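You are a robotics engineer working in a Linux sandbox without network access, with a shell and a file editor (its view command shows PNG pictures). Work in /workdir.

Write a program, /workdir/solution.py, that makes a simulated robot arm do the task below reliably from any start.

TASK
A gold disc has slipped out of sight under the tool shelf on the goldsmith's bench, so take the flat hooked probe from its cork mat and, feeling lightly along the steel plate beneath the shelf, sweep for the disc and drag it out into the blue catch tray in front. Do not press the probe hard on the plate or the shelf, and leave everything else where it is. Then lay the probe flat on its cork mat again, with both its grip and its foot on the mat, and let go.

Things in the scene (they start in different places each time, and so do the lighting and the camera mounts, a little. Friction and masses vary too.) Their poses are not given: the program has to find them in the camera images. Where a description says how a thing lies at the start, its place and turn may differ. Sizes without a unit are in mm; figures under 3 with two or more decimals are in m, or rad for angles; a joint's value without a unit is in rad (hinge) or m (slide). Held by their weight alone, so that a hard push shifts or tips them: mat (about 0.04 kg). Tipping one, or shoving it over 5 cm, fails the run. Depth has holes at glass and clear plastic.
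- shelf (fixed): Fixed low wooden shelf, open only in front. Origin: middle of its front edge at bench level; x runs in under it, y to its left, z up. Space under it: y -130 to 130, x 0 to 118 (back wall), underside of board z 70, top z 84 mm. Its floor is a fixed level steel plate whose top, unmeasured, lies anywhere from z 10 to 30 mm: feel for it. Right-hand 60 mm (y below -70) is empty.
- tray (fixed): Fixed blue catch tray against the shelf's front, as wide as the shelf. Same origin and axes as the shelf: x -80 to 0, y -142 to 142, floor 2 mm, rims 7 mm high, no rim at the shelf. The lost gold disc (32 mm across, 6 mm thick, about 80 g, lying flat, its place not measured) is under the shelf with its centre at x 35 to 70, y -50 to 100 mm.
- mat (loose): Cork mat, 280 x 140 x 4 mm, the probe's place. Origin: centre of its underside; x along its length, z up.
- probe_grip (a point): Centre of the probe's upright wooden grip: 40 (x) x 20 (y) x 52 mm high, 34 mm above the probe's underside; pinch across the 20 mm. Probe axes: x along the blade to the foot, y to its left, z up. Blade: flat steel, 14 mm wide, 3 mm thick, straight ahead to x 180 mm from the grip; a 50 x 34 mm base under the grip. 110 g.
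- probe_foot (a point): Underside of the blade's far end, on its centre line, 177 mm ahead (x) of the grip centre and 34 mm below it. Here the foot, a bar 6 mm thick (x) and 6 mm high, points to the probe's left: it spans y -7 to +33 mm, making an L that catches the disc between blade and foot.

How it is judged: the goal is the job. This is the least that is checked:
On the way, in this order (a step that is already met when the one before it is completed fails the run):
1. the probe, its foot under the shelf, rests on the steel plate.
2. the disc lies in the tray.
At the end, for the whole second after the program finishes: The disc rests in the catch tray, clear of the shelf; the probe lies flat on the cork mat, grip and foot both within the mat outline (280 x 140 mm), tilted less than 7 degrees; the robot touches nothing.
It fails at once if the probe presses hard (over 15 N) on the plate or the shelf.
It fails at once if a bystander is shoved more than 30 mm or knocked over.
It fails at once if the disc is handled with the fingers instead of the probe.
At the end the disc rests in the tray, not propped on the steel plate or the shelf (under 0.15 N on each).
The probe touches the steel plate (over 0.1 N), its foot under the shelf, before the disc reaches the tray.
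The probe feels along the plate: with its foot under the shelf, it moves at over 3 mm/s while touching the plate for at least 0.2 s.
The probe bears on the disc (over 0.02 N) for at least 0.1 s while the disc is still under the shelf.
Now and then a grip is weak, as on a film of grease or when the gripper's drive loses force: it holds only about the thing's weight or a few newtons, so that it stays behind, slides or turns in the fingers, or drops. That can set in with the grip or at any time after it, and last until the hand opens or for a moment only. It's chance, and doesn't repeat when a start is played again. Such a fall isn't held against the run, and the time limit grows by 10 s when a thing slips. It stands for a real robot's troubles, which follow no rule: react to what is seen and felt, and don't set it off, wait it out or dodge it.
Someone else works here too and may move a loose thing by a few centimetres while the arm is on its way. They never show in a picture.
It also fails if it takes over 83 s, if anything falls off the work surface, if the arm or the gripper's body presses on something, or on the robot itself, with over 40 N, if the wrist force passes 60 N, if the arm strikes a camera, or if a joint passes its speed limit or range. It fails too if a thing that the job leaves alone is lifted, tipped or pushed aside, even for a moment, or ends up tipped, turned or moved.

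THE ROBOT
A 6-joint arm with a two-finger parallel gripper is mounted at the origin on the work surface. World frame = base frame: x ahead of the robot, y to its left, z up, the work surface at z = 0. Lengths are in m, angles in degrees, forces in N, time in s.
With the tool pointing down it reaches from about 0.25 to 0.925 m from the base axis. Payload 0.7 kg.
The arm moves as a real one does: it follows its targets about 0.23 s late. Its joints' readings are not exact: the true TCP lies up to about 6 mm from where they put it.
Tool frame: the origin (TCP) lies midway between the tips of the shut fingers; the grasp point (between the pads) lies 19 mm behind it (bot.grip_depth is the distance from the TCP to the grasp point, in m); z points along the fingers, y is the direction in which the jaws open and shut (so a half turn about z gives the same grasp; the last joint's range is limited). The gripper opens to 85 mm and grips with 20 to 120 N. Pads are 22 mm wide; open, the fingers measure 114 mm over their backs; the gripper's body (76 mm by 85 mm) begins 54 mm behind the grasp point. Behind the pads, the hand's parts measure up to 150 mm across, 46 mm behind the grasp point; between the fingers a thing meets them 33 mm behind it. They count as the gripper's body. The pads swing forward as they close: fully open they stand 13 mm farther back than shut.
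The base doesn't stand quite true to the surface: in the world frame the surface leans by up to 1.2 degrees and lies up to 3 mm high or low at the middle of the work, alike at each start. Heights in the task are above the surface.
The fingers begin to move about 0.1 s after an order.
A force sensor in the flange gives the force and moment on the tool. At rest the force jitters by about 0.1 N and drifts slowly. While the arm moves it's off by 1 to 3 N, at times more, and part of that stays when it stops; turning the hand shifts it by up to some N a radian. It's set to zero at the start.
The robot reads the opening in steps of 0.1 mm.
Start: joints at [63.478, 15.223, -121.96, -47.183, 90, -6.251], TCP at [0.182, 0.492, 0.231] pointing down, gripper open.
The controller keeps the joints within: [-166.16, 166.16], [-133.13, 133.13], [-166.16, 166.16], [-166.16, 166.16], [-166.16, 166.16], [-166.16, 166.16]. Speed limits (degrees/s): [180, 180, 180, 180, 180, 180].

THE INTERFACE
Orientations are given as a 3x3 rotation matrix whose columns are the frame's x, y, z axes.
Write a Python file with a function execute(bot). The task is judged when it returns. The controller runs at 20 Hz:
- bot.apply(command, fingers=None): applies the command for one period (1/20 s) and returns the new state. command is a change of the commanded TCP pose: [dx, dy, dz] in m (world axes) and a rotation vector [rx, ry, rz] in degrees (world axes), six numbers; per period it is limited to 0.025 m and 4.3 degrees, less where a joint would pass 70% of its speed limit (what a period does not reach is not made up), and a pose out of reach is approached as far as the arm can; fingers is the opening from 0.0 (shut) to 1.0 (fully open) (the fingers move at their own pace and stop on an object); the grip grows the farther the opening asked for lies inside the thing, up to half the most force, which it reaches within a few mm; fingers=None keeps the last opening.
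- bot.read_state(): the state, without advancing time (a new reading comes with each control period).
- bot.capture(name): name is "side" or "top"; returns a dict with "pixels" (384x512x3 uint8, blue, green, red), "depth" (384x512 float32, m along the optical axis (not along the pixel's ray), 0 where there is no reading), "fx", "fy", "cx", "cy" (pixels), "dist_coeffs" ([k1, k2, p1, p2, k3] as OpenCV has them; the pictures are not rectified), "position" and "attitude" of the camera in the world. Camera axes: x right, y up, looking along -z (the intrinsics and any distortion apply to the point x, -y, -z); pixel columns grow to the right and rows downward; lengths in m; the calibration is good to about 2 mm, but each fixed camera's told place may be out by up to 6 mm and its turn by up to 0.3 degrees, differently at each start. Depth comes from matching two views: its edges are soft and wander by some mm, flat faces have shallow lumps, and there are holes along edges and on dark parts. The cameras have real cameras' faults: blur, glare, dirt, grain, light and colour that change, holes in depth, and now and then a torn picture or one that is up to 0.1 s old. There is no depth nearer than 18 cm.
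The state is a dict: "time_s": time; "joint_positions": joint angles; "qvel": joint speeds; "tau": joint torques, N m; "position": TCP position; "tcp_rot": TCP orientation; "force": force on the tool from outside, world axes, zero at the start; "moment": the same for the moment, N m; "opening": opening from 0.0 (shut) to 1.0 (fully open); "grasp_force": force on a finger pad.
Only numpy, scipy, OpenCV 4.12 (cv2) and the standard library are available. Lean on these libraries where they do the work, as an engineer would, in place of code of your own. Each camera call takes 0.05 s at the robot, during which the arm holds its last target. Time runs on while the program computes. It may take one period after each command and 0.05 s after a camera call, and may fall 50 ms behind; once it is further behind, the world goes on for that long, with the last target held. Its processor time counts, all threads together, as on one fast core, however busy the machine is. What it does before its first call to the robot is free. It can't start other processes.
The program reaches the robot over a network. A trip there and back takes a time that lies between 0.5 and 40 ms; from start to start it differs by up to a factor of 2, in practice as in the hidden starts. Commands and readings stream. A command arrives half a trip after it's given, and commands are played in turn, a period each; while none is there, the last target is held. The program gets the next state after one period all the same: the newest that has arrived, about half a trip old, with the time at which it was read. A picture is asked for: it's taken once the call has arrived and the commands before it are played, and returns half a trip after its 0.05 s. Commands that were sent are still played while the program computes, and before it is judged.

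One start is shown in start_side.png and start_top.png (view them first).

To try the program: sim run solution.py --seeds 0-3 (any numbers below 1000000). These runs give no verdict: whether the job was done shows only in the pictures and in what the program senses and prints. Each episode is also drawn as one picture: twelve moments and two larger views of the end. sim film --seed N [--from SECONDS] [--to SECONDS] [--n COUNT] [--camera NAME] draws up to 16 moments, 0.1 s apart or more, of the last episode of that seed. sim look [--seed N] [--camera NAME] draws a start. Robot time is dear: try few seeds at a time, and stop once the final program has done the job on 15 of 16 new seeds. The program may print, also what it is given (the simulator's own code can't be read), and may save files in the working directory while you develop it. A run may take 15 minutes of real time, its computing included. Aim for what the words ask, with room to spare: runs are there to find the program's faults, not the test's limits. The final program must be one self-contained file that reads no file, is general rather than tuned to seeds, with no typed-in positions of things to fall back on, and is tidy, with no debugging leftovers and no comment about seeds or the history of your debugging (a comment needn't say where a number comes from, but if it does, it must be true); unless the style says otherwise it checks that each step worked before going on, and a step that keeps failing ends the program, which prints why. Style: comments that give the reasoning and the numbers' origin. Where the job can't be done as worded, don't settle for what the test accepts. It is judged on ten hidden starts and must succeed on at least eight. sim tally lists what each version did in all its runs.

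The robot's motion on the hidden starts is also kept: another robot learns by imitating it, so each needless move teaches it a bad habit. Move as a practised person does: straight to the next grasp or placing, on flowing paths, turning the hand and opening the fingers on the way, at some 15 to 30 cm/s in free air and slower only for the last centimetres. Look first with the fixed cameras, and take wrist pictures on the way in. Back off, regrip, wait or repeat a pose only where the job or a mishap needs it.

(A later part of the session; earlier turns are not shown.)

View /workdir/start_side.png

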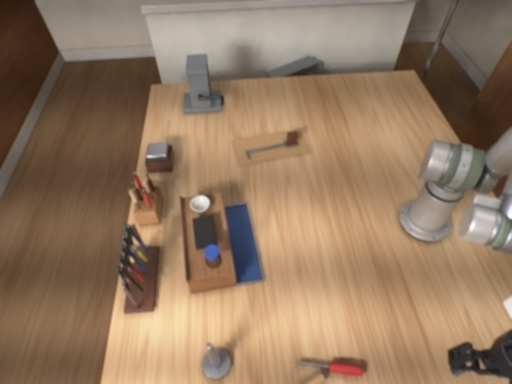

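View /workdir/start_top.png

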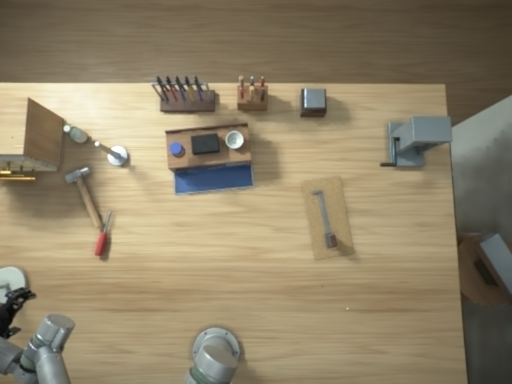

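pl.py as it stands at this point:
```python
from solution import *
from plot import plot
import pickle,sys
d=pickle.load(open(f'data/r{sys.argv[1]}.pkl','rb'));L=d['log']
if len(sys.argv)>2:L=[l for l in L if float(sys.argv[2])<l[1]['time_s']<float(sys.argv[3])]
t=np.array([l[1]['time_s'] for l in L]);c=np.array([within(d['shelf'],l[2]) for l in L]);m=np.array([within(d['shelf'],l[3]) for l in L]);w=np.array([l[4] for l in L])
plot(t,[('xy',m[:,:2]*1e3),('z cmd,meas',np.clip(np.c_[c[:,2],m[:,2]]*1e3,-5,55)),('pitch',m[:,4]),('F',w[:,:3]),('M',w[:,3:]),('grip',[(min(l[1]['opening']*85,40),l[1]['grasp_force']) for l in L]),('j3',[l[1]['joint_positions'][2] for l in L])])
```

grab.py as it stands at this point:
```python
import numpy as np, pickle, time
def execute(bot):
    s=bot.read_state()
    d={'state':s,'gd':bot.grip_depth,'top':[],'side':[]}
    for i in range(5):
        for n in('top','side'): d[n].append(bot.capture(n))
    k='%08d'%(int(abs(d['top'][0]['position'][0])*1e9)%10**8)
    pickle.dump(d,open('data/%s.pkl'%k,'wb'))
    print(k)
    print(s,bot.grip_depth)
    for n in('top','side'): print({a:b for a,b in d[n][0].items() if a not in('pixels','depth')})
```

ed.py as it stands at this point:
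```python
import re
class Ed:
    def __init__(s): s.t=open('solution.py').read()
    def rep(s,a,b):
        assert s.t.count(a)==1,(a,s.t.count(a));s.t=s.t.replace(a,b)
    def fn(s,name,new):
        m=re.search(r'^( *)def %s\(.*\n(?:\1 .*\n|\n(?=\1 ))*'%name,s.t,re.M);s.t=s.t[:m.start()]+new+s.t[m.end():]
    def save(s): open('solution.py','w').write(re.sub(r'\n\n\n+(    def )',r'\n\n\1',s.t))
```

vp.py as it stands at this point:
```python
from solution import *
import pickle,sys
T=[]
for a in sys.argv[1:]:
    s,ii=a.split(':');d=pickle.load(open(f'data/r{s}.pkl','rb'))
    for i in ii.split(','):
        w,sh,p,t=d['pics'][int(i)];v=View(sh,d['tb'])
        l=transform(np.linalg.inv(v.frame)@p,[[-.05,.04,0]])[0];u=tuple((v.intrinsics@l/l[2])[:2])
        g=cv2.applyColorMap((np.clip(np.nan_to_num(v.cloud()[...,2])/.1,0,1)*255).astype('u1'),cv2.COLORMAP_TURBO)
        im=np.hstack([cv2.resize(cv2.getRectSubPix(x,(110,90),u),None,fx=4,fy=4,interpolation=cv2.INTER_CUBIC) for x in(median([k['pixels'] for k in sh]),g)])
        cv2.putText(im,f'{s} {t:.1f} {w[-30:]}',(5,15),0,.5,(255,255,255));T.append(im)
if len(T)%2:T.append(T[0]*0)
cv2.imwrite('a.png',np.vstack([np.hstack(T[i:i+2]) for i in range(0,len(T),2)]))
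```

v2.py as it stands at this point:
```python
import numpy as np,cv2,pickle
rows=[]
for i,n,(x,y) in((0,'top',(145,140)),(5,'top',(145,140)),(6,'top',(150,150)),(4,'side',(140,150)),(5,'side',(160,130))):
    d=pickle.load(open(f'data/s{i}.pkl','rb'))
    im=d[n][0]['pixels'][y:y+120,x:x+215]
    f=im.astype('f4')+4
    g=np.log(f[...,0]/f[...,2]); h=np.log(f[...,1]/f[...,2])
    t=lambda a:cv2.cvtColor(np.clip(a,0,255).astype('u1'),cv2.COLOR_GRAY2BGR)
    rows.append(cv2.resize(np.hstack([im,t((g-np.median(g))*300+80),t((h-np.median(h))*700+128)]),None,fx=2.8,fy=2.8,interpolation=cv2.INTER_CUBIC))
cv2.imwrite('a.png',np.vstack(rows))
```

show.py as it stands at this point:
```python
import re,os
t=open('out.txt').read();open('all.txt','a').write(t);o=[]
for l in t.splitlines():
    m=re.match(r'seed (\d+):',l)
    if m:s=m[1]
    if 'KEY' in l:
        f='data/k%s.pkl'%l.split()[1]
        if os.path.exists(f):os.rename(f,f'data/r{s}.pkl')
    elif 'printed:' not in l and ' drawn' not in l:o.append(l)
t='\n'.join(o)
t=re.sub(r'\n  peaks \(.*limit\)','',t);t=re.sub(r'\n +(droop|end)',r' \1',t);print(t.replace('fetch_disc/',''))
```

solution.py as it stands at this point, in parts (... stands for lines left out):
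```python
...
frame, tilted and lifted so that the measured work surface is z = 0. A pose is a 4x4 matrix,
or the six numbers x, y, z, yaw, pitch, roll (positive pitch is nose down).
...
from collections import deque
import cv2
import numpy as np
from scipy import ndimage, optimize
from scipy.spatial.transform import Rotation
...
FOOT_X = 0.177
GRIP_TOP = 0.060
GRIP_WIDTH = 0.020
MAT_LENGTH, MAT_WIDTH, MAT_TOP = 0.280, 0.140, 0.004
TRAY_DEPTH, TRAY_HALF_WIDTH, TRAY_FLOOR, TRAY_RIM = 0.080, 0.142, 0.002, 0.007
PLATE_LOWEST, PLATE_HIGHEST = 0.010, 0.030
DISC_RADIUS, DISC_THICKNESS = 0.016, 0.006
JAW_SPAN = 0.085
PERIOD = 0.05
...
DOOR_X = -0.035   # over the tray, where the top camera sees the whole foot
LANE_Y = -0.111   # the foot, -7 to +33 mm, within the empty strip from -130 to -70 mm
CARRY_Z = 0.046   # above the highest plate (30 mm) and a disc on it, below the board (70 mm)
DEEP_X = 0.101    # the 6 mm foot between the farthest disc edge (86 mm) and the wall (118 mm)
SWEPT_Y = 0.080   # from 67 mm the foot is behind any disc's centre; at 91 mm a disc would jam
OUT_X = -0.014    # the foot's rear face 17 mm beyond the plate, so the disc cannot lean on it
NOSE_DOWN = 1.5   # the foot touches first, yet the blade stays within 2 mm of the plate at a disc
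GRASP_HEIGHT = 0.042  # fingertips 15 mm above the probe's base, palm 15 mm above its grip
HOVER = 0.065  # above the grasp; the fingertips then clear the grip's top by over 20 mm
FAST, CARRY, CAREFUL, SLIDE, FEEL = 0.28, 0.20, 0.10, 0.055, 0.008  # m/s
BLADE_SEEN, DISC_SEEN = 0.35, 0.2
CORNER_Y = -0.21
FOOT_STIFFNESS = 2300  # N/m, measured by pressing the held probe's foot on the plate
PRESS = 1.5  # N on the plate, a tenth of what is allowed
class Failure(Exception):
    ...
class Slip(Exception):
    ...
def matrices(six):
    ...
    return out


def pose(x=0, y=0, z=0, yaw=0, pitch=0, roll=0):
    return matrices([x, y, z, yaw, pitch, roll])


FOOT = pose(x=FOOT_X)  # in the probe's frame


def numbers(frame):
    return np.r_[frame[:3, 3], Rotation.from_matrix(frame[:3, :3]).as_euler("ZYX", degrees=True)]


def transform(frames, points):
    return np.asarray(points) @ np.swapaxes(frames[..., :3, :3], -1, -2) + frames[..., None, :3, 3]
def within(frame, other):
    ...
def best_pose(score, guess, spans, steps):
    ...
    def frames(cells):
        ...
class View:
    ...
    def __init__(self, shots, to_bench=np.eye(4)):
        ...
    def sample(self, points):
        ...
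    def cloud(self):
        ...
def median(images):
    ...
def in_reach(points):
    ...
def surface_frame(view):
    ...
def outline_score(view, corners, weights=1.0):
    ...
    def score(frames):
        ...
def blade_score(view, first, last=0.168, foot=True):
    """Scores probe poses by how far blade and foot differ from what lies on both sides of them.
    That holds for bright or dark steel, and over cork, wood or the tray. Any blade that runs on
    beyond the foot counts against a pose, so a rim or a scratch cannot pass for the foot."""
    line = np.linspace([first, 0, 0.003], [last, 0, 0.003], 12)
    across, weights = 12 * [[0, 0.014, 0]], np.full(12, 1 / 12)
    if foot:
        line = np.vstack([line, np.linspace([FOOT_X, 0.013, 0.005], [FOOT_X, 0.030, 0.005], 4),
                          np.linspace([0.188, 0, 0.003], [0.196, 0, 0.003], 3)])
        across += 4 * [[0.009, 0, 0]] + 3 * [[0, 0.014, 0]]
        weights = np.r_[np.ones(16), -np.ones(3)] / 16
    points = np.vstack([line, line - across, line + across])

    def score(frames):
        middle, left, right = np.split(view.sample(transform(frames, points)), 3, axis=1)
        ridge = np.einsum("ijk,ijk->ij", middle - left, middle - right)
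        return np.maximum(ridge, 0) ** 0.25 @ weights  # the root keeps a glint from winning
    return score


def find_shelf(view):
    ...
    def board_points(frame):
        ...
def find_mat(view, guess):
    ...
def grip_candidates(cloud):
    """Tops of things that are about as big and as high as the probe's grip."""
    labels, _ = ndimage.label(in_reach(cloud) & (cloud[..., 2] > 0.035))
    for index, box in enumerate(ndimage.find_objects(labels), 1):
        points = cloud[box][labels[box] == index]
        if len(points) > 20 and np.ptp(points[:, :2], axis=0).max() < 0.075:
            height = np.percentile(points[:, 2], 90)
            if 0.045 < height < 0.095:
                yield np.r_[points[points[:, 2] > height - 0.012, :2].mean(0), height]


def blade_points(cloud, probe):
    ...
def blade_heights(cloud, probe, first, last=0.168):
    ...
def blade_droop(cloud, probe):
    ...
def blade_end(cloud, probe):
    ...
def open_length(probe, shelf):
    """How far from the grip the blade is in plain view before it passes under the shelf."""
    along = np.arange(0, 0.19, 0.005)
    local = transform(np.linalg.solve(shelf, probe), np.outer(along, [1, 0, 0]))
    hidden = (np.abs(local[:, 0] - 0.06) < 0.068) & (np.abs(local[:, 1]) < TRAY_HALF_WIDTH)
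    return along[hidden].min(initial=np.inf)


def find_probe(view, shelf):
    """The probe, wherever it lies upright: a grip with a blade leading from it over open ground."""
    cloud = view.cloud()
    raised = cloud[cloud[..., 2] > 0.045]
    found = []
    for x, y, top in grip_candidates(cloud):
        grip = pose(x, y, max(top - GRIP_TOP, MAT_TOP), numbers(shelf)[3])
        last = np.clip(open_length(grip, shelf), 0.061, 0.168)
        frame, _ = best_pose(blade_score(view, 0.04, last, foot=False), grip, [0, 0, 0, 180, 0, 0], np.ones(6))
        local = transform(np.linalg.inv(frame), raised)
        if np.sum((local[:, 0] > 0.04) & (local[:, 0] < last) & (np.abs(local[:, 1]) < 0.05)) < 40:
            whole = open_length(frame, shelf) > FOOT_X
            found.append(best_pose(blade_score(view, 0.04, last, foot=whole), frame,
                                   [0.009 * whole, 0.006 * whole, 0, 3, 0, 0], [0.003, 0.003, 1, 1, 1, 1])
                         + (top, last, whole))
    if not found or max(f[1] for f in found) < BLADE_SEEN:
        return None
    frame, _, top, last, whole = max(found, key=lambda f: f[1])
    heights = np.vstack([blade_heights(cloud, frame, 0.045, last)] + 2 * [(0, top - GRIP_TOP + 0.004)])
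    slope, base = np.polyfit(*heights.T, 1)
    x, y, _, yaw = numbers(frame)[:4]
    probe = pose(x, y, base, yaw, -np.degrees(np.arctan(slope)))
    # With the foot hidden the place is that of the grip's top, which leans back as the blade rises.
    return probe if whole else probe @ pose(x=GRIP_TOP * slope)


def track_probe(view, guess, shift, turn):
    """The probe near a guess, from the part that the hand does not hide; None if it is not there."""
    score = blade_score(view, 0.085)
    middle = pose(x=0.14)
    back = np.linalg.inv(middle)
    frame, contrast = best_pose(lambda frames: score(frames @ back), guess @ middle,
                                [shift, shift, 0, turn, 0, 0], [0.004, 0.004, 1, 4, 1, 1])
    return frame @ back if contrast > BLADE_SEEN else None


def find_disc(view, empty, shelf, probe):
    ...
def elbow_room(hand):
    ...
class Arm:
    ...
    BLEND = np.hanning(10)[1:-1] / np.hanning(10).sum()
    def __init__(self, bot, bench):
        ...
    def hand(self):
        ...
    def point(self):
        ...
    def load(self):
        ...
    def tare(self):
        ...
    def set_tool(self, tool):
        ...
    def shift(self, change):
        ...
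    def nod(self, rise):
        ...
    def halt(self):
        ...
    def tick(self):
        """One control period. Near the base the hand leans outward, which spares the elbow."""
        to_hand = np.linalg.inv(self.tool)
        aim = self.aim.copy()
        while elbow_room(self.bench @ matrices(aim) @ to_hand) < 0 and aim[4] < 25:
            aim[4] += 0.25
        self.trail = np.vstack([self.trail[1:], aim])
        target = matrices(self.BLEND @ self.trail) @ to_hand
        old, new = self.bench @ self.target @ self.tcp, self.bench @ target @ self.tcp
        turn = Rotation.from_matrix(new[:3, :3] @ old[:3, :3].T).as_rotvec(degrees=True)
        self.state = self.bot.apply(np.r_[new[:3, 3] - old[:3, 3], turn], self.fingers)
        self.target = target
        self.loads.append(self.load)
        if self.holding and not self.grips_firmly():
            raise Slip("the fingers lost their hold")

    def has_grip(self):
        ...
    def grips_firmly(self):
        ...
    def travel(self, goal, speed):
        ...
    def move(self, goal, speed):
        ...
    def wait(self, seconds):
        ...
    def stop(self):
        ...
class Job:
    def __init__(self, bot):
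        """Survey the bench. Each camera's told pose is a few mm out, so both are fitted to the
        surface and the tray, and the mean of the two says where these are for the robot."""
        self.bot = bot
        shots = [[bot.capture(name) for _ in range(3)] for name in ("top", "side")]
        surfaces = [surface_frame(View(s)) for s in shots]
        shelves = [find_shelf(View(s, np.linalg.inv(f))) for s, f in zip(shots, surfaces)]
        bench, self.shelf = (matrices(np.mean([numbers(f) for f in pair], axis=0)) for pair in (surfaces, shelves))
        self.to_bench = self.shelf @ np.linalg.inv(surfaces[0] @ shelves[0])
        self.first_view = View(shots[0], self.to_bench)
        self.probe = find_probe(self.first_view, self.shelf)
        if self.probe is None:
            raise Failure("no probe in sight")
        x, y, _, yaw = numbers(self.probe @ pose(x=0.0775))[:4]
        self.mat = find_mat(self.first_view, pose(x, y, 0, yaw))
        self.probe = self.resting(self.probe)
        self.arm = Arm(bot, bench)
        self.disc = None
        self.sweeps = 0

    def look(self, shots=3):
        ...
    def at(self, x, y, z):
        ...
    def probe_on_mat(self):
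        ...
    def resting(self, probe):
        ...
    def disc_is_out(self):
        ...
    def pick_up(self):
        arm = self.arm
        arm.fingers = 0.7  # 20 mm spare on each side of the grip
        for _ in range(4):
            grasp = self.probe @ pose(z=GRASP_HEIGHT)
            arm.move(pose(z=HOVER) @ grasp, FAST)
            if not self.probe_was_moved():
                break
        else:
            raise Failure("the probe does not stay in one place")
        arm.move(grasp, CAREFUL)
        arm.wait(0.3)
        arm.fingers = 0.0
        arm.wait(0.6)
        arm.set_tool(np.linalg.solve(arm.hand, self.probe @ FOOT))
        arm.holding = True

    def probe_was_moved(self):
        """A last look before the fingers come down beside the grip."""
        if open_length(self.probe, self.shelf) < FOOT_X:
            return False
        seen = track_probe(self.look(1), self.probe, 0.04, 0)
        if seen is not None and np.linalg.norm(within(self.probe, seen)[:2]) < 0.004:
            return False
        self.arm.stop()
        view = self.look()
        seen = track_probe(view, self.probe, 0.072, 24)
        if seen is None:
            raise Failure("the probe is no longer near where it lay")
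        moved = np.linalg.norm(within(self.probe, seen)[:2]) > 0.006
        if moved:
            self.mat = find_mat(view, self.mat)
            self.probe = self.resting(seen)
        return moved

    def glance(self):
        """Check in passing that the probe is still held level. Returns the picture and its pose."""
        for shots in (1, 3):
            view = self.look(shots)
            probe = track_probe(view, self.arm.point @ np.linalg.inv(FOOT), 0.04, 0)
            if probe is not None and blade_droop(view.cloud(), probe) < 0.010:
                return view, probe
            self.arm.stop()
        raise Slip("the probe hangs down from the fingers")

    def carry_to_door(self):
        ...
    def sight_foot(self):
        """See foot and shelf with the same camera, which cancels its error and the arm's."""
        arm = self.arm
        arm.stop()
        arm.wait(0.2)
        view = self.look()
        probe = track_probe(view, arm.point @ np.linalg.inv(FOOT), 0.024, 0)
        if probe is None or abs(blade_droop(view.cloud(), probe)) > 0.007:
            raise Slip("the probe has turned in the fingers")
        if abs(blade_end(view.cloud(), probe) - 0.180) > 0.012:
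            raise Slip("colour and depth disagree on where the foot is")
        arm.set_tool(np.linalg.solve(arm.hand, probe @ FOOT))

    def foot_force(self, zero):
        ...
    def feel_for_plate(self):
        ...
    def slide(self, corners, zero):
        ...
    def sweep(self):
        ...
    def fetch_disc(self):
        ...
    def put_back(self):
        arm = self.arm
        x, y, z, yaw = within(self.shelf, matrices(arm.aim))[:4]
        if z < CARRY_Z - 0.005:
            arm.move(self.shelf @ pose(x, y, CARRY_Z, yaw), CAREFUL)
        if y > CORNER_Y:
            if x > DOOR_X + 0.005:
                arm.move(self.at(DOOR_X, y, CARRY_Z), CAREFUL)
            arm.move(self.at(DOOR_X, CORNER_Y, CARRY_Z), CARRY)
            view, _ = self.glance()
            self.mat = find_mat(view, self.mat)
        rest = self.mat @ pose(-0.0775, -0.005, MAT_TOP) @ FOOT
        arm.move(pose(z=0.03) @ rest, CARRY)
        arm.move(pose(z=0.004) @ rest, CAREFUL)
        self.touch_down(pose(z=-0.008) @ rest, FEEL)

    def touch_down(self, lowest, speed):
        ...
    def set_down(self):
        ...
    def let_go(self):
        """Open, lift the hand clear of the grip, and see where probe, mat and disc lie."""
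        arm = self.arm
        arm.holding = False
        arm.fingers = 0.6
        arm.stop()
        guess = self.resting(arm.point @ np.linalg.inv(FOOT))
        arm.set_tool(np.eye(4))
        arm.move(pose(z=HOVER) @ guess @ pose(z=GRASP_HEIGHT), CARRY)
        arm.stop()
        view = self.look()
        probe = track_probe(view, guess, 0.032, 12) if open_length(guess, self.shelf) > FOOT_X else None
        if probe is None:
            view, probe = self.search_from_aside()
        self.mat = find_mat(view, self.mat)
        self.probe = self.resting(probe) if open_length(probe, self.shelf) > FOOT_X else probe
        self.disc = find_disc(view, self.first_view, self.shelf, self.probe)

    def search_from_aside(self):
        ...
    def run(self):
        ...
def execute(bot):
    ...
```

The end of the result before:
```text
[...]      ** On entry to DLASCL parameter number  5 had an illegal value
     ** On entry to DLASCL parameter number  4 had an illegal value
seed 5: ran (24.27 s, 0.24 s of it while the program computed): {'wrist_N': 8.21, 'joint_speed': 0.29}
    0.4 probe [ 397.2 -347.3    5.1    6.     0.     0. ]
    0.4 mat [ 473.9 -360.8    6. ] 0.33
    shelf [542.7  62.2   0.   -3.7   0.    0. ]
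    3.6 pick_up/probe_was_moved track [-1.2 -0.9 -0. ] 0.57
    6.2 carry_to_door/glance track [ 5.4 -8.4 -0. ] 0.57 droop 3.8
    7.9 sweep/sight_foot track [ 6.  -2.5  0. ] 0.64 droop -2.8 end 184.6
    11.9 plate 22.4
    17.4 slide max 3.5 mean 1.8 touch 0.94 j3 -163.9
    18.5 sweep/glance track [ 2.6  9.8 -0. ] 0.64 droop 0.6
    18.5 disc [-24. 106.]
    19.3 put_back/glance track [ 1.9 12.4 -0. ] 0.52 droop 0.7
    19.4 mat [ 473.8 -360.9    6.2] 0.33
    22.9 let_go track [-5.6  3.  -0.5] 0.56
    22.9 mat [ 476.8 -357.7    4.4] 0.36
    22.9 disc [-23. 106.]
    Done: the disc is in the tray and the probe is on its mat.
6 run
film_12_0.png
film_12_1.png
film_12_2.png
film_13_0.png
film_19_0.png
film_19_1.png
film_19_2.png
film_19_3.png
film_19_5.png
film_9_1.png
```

```bash
cd /workdir; python3 pl.py 3 3 13; cp a.png b.png; sed -i 's/@p,\[\[-.05,.04,0\]\]/@p,[[.09,0,-.1] if p[2,3]>.08 else [-.05,.04,0]]/' vp.py; python3 vp.py 3:0,1,-1,-3 1:-1 5:-1 0:3 1:3
```

View /workdir/a.png

View /workdir/b.png

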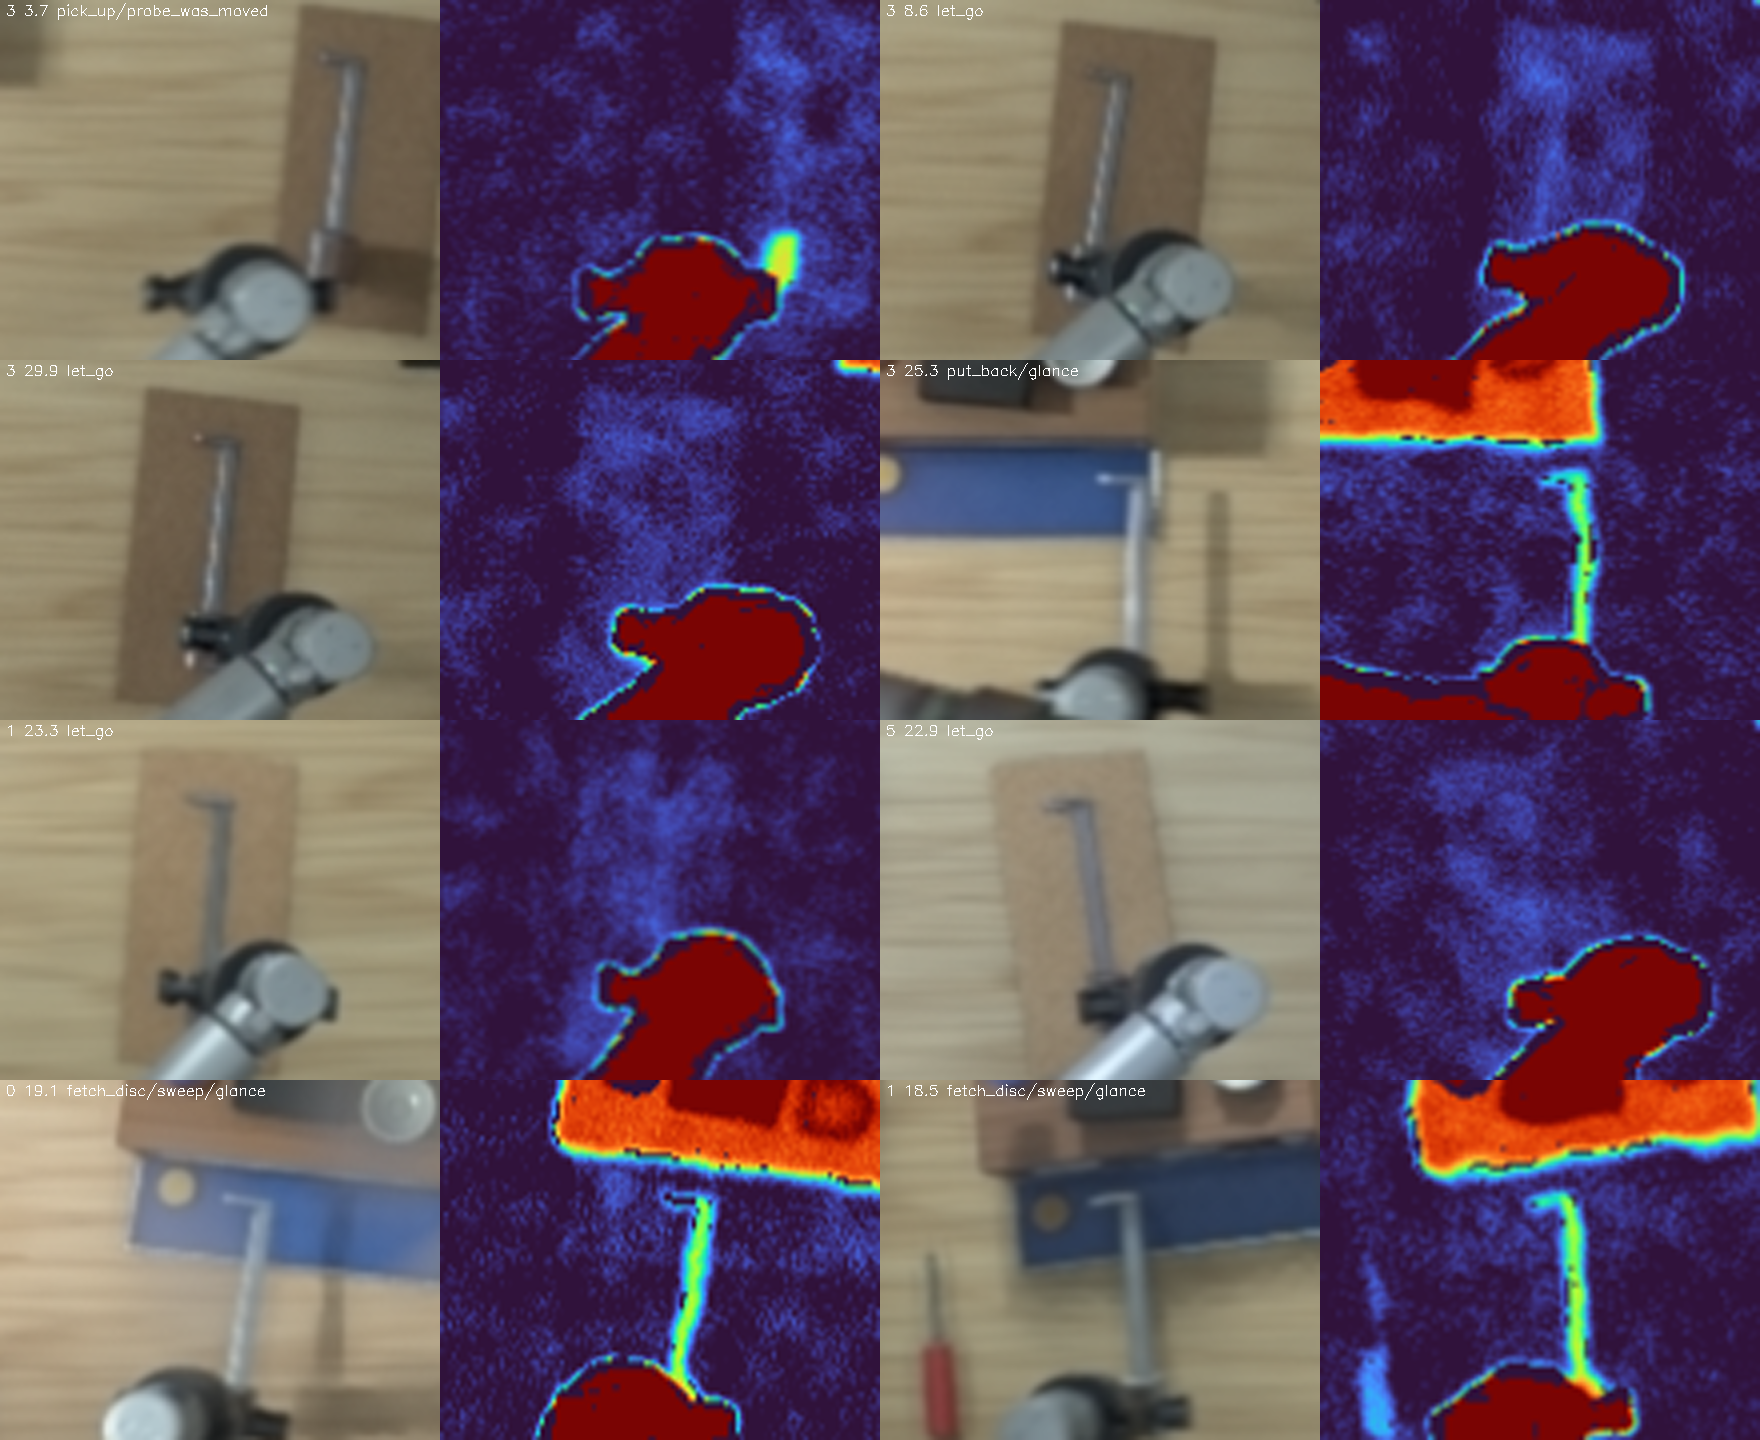

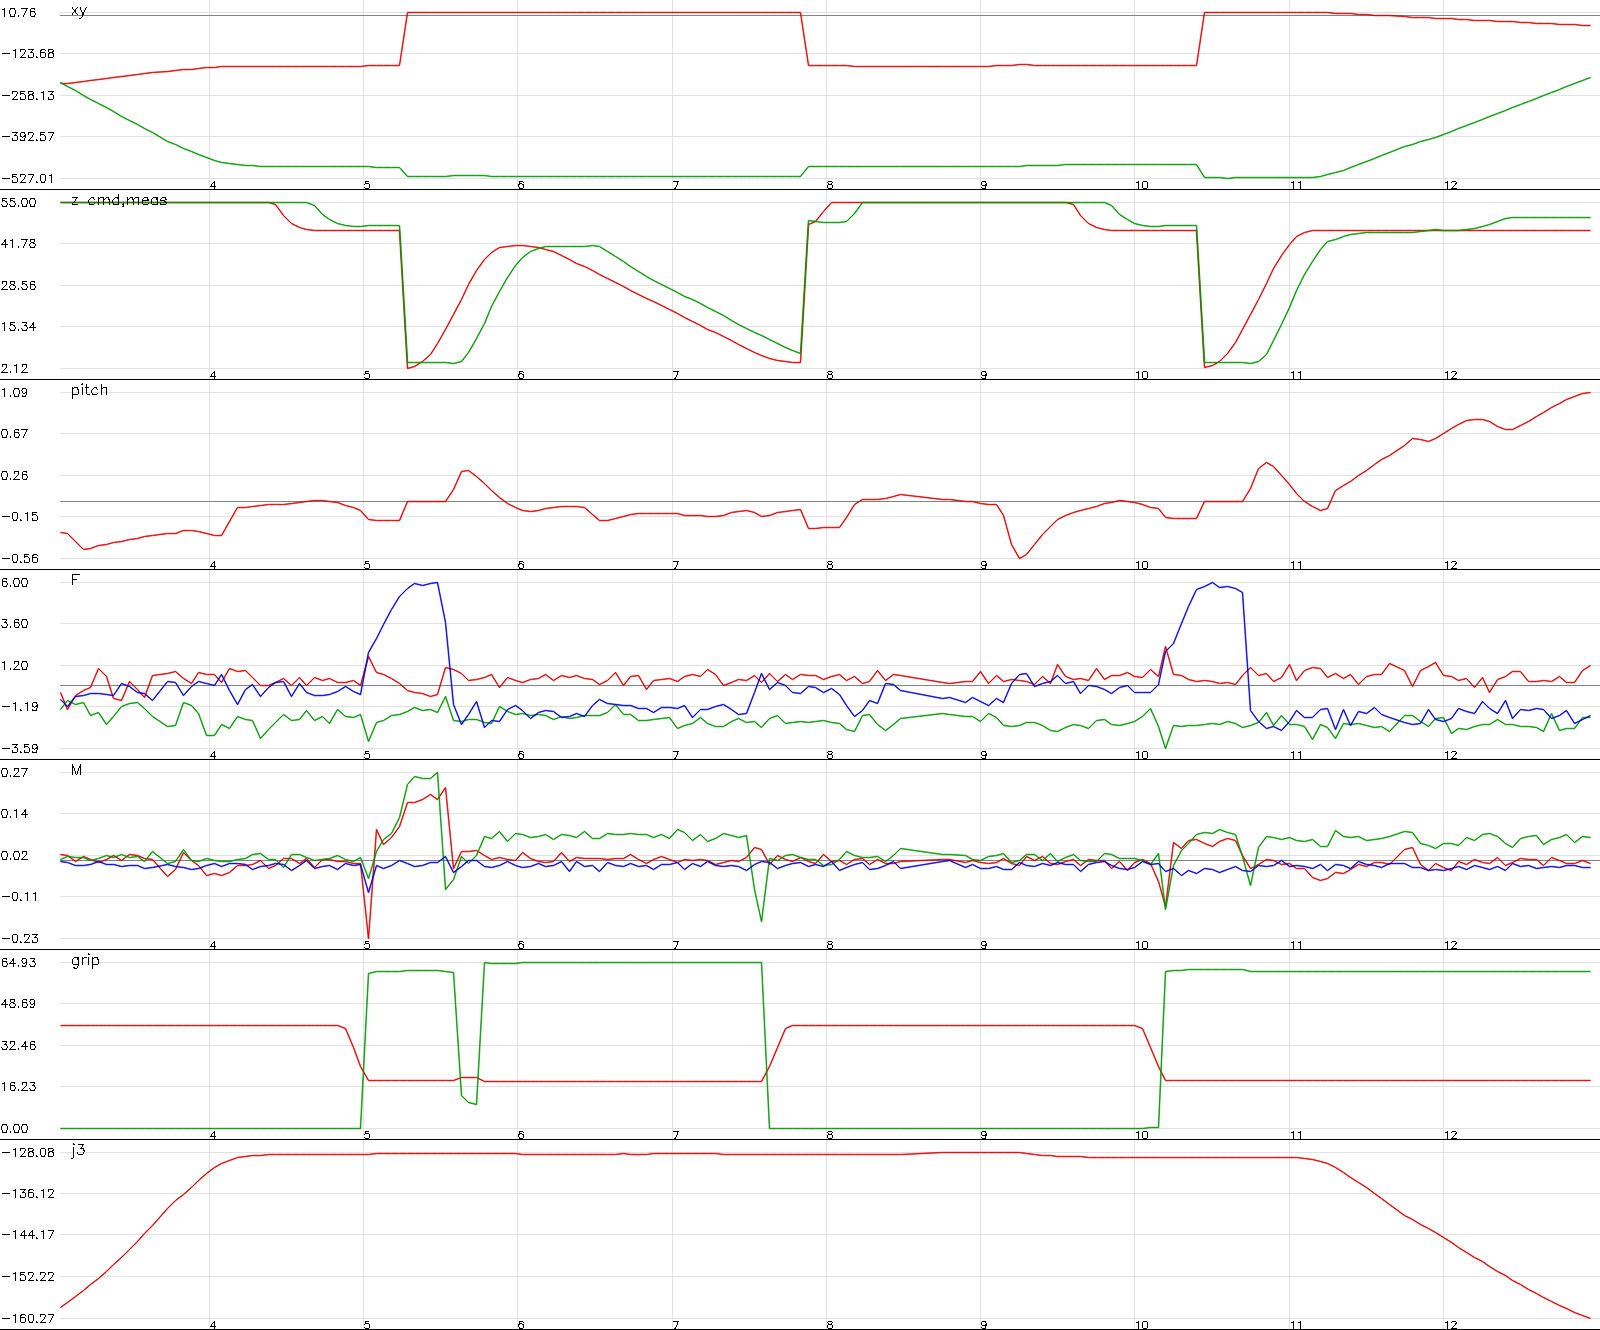

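```bash
cd /workdir; sed -i '/print(s,/d; /for n in.*print/d; s/range(5)/range(3)/; s,data/%s,data/g%s,' grab.py; sim run grab.py --seeds 8-27 > g.txt; python3 - <<'E'
import re,os
for s,k in re.findall(r'seed (\d+): ran.*?printed:\s+(\d+)',open('g.txt').read(),re.S): os.rename(f'data/g{k}.pkl',f'data/s{s}.pkl')
from ed import Ed
e=Ed()
e.rep('''    points = np.vstack([line, line - across, line + across])
''','''    points = np.vstack([line + share * np.array(across) for share in (-1, -0.28, 0.28, 1)])
''')
e.rep('''        middle, left, right = np.split(view.sample(transform(frames, points)), 3, axis=1)
''','''        right, right_half, left_half, left = np.split(view.sample(transform(frames, points)), 4, axis=1)
        middle = (right_half + left_half) / 2
''')
e.t=e.t.replace("[[0, 0.014, 0]]","[[0, 0.0125, 0]]")
e.fn('find_probe','''def find_probe(view, shelf):
    """The probe, wherever it lies upright, or None: a free-standing grip with a blade leading from it."""
    cloud = view.cloud()
    raised = cloud[cloud[..., 2] > 0.04]
    probe, best = None, BLADE_SEEN
    for x, y, top in grip_candidates(cloud):
        grip = pose(x, y, max(top - GRIP_TOP, MAT_TOP), numbers(shelf)[3])
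        last = np.clip(open_length(grip, shelf), 0.061, 0.168)
        frame, _ = best_pose(blade_score(view, 0.04, last, foot=False), grip, [0, 0, 0, 180, 0, 0], np.ones(6))
        along, across, _ = transform(np.linalg.inv(frame), raised).T
        clutter = (along > -0.06) & (along < last - 0.01) & (np.abs(across) < 0.06) & (np.hypot(along, across) > 0.04)
        heights = blade_heights(cloud, frame, 0.045, last)
        if clutter.sum() > 10 or len(heights) == 0:
            continue
        slope, base = np.polyfit(*np.vstack([heights] + 2 * [(0, top - GRIP_TOP)]).T, 1)
        whole = open_length(frame, shelf) > FOOT_X
        frame, contrast = best_pose(blade_score(view, 0.04, last, foot=whole), frame,
                                    [0.009 * whole, 0.006 * whole, 0, 3, 0, 0], [0.003, 0.003, 1, 1, 1, 1])
        if contrast > best and -0.005 < base < (0.013 if whole else 0.025):
            x, y, _, yaw = numbers(frame)[:4]
            # With the foot hidden the place is that of the grip's top, which leans back as the blade rises.
            probe = pose(x, y, base, yaw, -np.degrees(np.arctan(slope))) @ pose(x=0 if whole else GRIP_TOP * slope)
            best = contrast
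    return probe
''')
e.rep(".mean(0), height]",".mean(0), height + 0.005]")
e.rep('''as the probe's grip."""''','''as the probe's grip.
    Blur makes so small a top read about 5 mm low, which is added back."""''')
e.fn('track_probe','''def track_probe(view, guess, along, across, turn=0):
    """The probe near a guess, from the part that the hand does not hide; None if it is not there."""
    score = blade_score(view, 0.07)
    middle = pose(x=0.14)
    back = np.linalg.inv(middle)
    frame, contrast = best_pose(lambda frames: score(frames @ back), guess @ middle,
                                [along, across, 0, turn, 0, 0], [0.004, 0.004, 1, 4, 1, 1])
    return frame @ back if contrast > BLADE_SEEN else None
''')
e.rep("self.probe, 0.04, 0)","self.probe, 0.04, 0.04)");e.rep("self.probe, 0.072, 24)","self.probe, 0.072, 0.072, 24)")
e.rep("inv(FOOT), 0.04, 0)","inv(FOOT), 0.012, 0.036)");e.rep("inv(FOOT), 0.024, 0)","inv(FOOT), 0.012, 0.02)");e.rep("guess, 0.032, 12)","guess, 0.032, 0.032, 12)")
e.rep("            arm.move(pose(z=HOVER) @ grasp, FAST)\n","""            if np.linalg.norm(arm.aim[:2] - grasp[:2, 3]) > 0.1:
                arm.move(pose(z=HOVER + 0.035) @ grasp, FAST)
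            arm.move(pose(z=HOVER) @ grasp, 0.13)
""")
e.rep("""            view, _ = self.glance()
            self.mat = find_mat(view, self.mat)
        rest = self.mat @ pose(-0.0775, -0.005, MAT_TOP) @ FOOT
""","""            arm.move(matrices((arm.aim + numbers(pose(z=0.04) @ self.mat @ ON_MAT @ FOOT)) / 2), CARRY)
            view, _ = self.glance()
            self.mat = find_mat(view, self.mat)
        rest = self.mat @ ON_MAT @ FOOT
""")
e.rep("# in the probe's frame\n","# in the probe's frame\nON_MAT = pose(-0.0775, -0.005, MAT_TOP)  # the probe, -25 to 180 mm long, centred in the mat's frame\n")
e.rep("self.probe @ pose(x=0.0775)","self.probe @ np.linalg.inv(ON_MAT)")
e.rep("        old, new = self.bench","""        stride = target[:3, 3] - self.target[:3, 3]
        target[:3, 3] -= stride * (1 - 0.02 / max(np.linalg.norm(stride), 0.02))  # a longer one would be cut
        old, new = self.bench""")
e.save()
E
cat > t2.py <<'E'
import solution as S
from solution import *
import pickle,time
np.set_printoptions(precision=1,suppress=True,linewidth=200);M=np.array([1e3,1e3,1e3,1,1,1])
class B:
    grip_depth=.0187
    def __init__(s,d):s.d=d;s.i={n:iter(d[n]) for n in('top','side')}
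    def capture(s,n):return next(s.i[n])
    def read_state(s):return s.d['state']
bp=S.best_pose;sc=[]
def w(*a):r=bp(*a);sc.append((a[2],r));return r
S.best_pose=w;T=[]
for i in range(28):
    sc.clear();d=pickle.load(open(f'data/s{i}.pkl','rb'))
    try:j=Job(B(d))
    except Failure as e:print(i,e);continue
    print(i,(numbers(j.shelf)*M)[[0,1,3]],(within(sc[0][1][0],sc[1][1][0])*M)[[0,1,3]],(numbers(j.probe)*M)[[0,1,2,3]],(within(j.mat,j.probe)*M)[[0,1,3]],['%.2f'%r[1] for s,r in sc if s[3]==3],'base %.1f'%(find_probe(j.first_view,j.shelf)[2,3]*1e3))
    v=j.first_view;v.colour=d['top'][0]['pixels'];p,s,m=j.probe,j.shelf,j.mat;row=[]
    for fr,z,x0,w_,polys in((s,.005,.15,.16,[[(0,.142),(-.08,.142),(-.08,-.142),(0,-.142)]]),(p,.003,.23,.11,[[(.025,.007),(.174,.007),(.174,.033),(.18,.033),(.18,-.007),(.025,-.007)],transform(np.linalg.inv(p)@m,[(.14,.07,0),(-.14,.07,0),(-.14,-.07,0),(.14,-.07,0)])[:,:2]])):
        X,Y=np.meshgrid(x0-np.arange(300)*.001,w_-np.arange(int(w_*2000))*.001,indexing='ij')
        im=v.sample(transform(fr,np.dstack([X,Y,X*0+z])))
        for q in polys: cv2.polylines(im,[np.round([((w_-b)*1e3,(x0-a)*1e3) for a,b in q]).astype('i4')],True,(0,255,0))
        row.append(im)
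    T.append(np.hstack(row))
T=T[-20:];cv2.imwrite('a.png',cv2.resize(np.vstack([np.hstack(T[i:i+4]) for i in range(0,20,4)]),None,fx=.8,fy=.8,interpolation=cv2.INTER_AREA))
for s in(0,1,2,3,5):
    d=pickle.load(open(f'data/r{s}.pkl','rb'));v=View(d['pics'][-1][1],d['tb']);g=d['log'][-1][2]@pose(z=-.107)
    print(s,(within(g,track_probe(v,g,.03,.03,12))*M)[[0,1,3]],'%.2f'%sc[-1][1][1],end=' empty: ')
    for dy in(.07,-.07,.12):track_probe(v,g@pose(y=dy),.03,.03,12);print('%.2f'%sc[-1][1][1],end=' ')
    print()
E
OMP_NUM_THREADS=1 python3 t2.py
```

View /workdir/a.png

```text
0 [542.1  57.8  -6.6] [-7.8 -2.3  0.1] [ 380.3 -382.3    4.    -1. ] [-85.5 -19.6   1.1] ['0.62'] base 4.6
1 [515.3 179.6   5.9] [ 3.9 -9.5  0.3] [ 390.1 -319.6    4.    -4.4] [-74.9 -14.4   2.3] ['0.55'] base 4.5
2 [575.6 171.4   3.8] [3.2 1.8 0.1] [ 481.1 -275.9    4.    -0.2] [-71.9   1.5  -2.5] ['0.49'] base 3.3
3 [541.4 116.7   1.2] [ 0.8  4.  -0.1] [ 387.9 -380.7    4.    -7.7] [-86.1  23.   -1.8] ['0.54'] base 4.7
4 [627.3 161.6  -5.8] [1.5 1.  0.4] [ 458.5 -226.5    4.     0.9] [-69.5  20.9  -2.5] ['0.51'] base 4.1
5 [543.1  62.3  -3.6] [2.  2.2 0.2] [ 398.2 -350.     4.     7.3] [-74.2  19.    1. ] ['0.28', '0.51'] base 5.4
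6 [613.8  60.2  -1.7] [3.8 7.4 0.2] [ 362.5 -436.4    4.    -3.3] [-74.  -18.3  -1.8] ['0.51'] base 3.6
7 [589.4 215.4  -3.4] [ 3.8  5.3 -0.2] [ 442.8 -383.     4.    10.3] [-81.3 -15.7  -4. ] ['0.54'] base 3.9
8 [619.5  31.1   4. ] [-3.6 -1.7 -0. ] [ 370.1 -396.1    4.     2.6] [-67.8 -18.   -1.4] ['0.64'] base 1.3
9 [651.6  28.   -6.1] [-6.   2.8  1.1] [ 484.9 -307.8    4.     7.7] [-70.3  -1.7  -1.6] ['0.51'] base 2.4
10 [606.   67.1  -4.9] [-1.7 10.3  0.4] [ 400.3 -237.9    1.3   16. ] [-76.5 -74.4   5.5] ['0.58'] base 3.6
11 [647.9 -20.8  -2.5] [12.5  4.9  0.2] [ 432.6 -369.     4.   -12. ] [-81.2  11.6   1.6] ['0.45'] base 4.3
12 [524.2 111.7  -4.1] [-0.6 -2.6  0.9] [ 432.6 -183.7    4.    -6.7] [-73.6  15.    2.2] ['0.55'] base 3.0
13 [614.4  59.5   6.8] [-6.8 -1.4  0.1] [ 378.2 -395.8    4.     9.6] [-83.1 -30.4   0.5] ['0.49'] base 3.2
14 [613.4 212.   -3.6] [ 6.4 -8.4 -0.2] [ 371.6 -293.4    4.   -10.5] [-70.    9.9  -0.8] ['0.49'] base 2.8
15 [581.2  88.7  -6.2] [-1.9 -0.6 -0. ] [ 431.  -308.7    4.    15.9] [-78.4  16.7   2.6] ['0.51'] base 2.0
16 [636.9 121.   -2. ] [ 7.4 -0.   0.1] [ 422.5 -390.1    4.    -6.9] [-65.5 -13.   -0.7] ['0.52'] base 2.2
17 [585.8 -93.5  -1.6] [ 6.1 -9.3 -0. ] [ 356.9 -394.9    4.    -9.9] [-88.9  -4.3  -0.5] ['0.53'] base 2.6
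18 [630.1  65.1  -5.8] [-2.1  7.2  0.5] [ 464.6 -284.8    4.     2.3] [-81.4   1.5  -1.4] ['0.49'] base 2.4
19 [643.6  17.5  -5.9] [ 3.3 -6.4  0.2] [ 374.3 -365.6    4.    13. ] [-82.9 -23.6   0.5] ['0.49'] base 5.1
20 [670.9  33.5   6. ] [ 6.7  3.9 -0.2] [ 356.1 -368.5    4.    -4. ] [-69.5  -6.3  -1. ] ['0.67'] base 4.4
21 [618.2 117.7  -5.7] [-7.9 -7.7 -0.2] [ 424.4 -262.2    4.    -8.4] [-82.2   4.7  -2.4] ['0.53'] base 4.0
22 [609.  115.9   1.1] [-1.5  2.8  0.8] [ 406.6 -335.9    4.     8.4] [-74.4  10.1   2.7] ['0.51'] base 4.2
23 [551.8 136.8  -5.4] [-4.4 -2.9  0.4] [ 431.5 -402.4    4.     8.5] [-87.6   9.2   2. ] ['0.56'] base 5.7
24 [560.5 128.3   0.5] [  6.9 -17.6  -0.4] [ 394.1 -409.8    4.   -11.4] [-73.6  -4.1  -2. ] ['0.50'] base 5.4
25 [637.8 -67.9  -1.7] [ 4.7  4.5 -0.5] [ 397.6 -393.1    4.    -2.8] [-81.  -20.9  -0.3] ['0.48'] base 1.7
26 [562.7 143.5   3.1] [ 9.5 -2.7 -0.2] [ 472.6 -237.1    4.    13. ] [-82.3  20.4   1.6] ['0.49'] base 2.9
27 [615.4  85.5  -2.5] [-8.4  2.5 -0.1] [ 397.9 -336.4    4.    -2.2] [-76.7  18.9  -1.1] ['0.49'] base 3.4
0 [-2.8  3.1 -1.9] 0.55 empty: 0.14 0.23 0.10 
1 [-3.1  2.  -0.7] 0.53 empty: 0.13 0.16 0.11 
2 [-5.5  5.3 -4. ] 0.62 empty: 0.19 0.23 0.14 
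3 [-4.9  4.1 -3.1] 0.48 empty: 0.14 0.19 0.10 
5 [-5.   3.3 -0.6] 0.50 empty: 0.11 0.14 0.12
```

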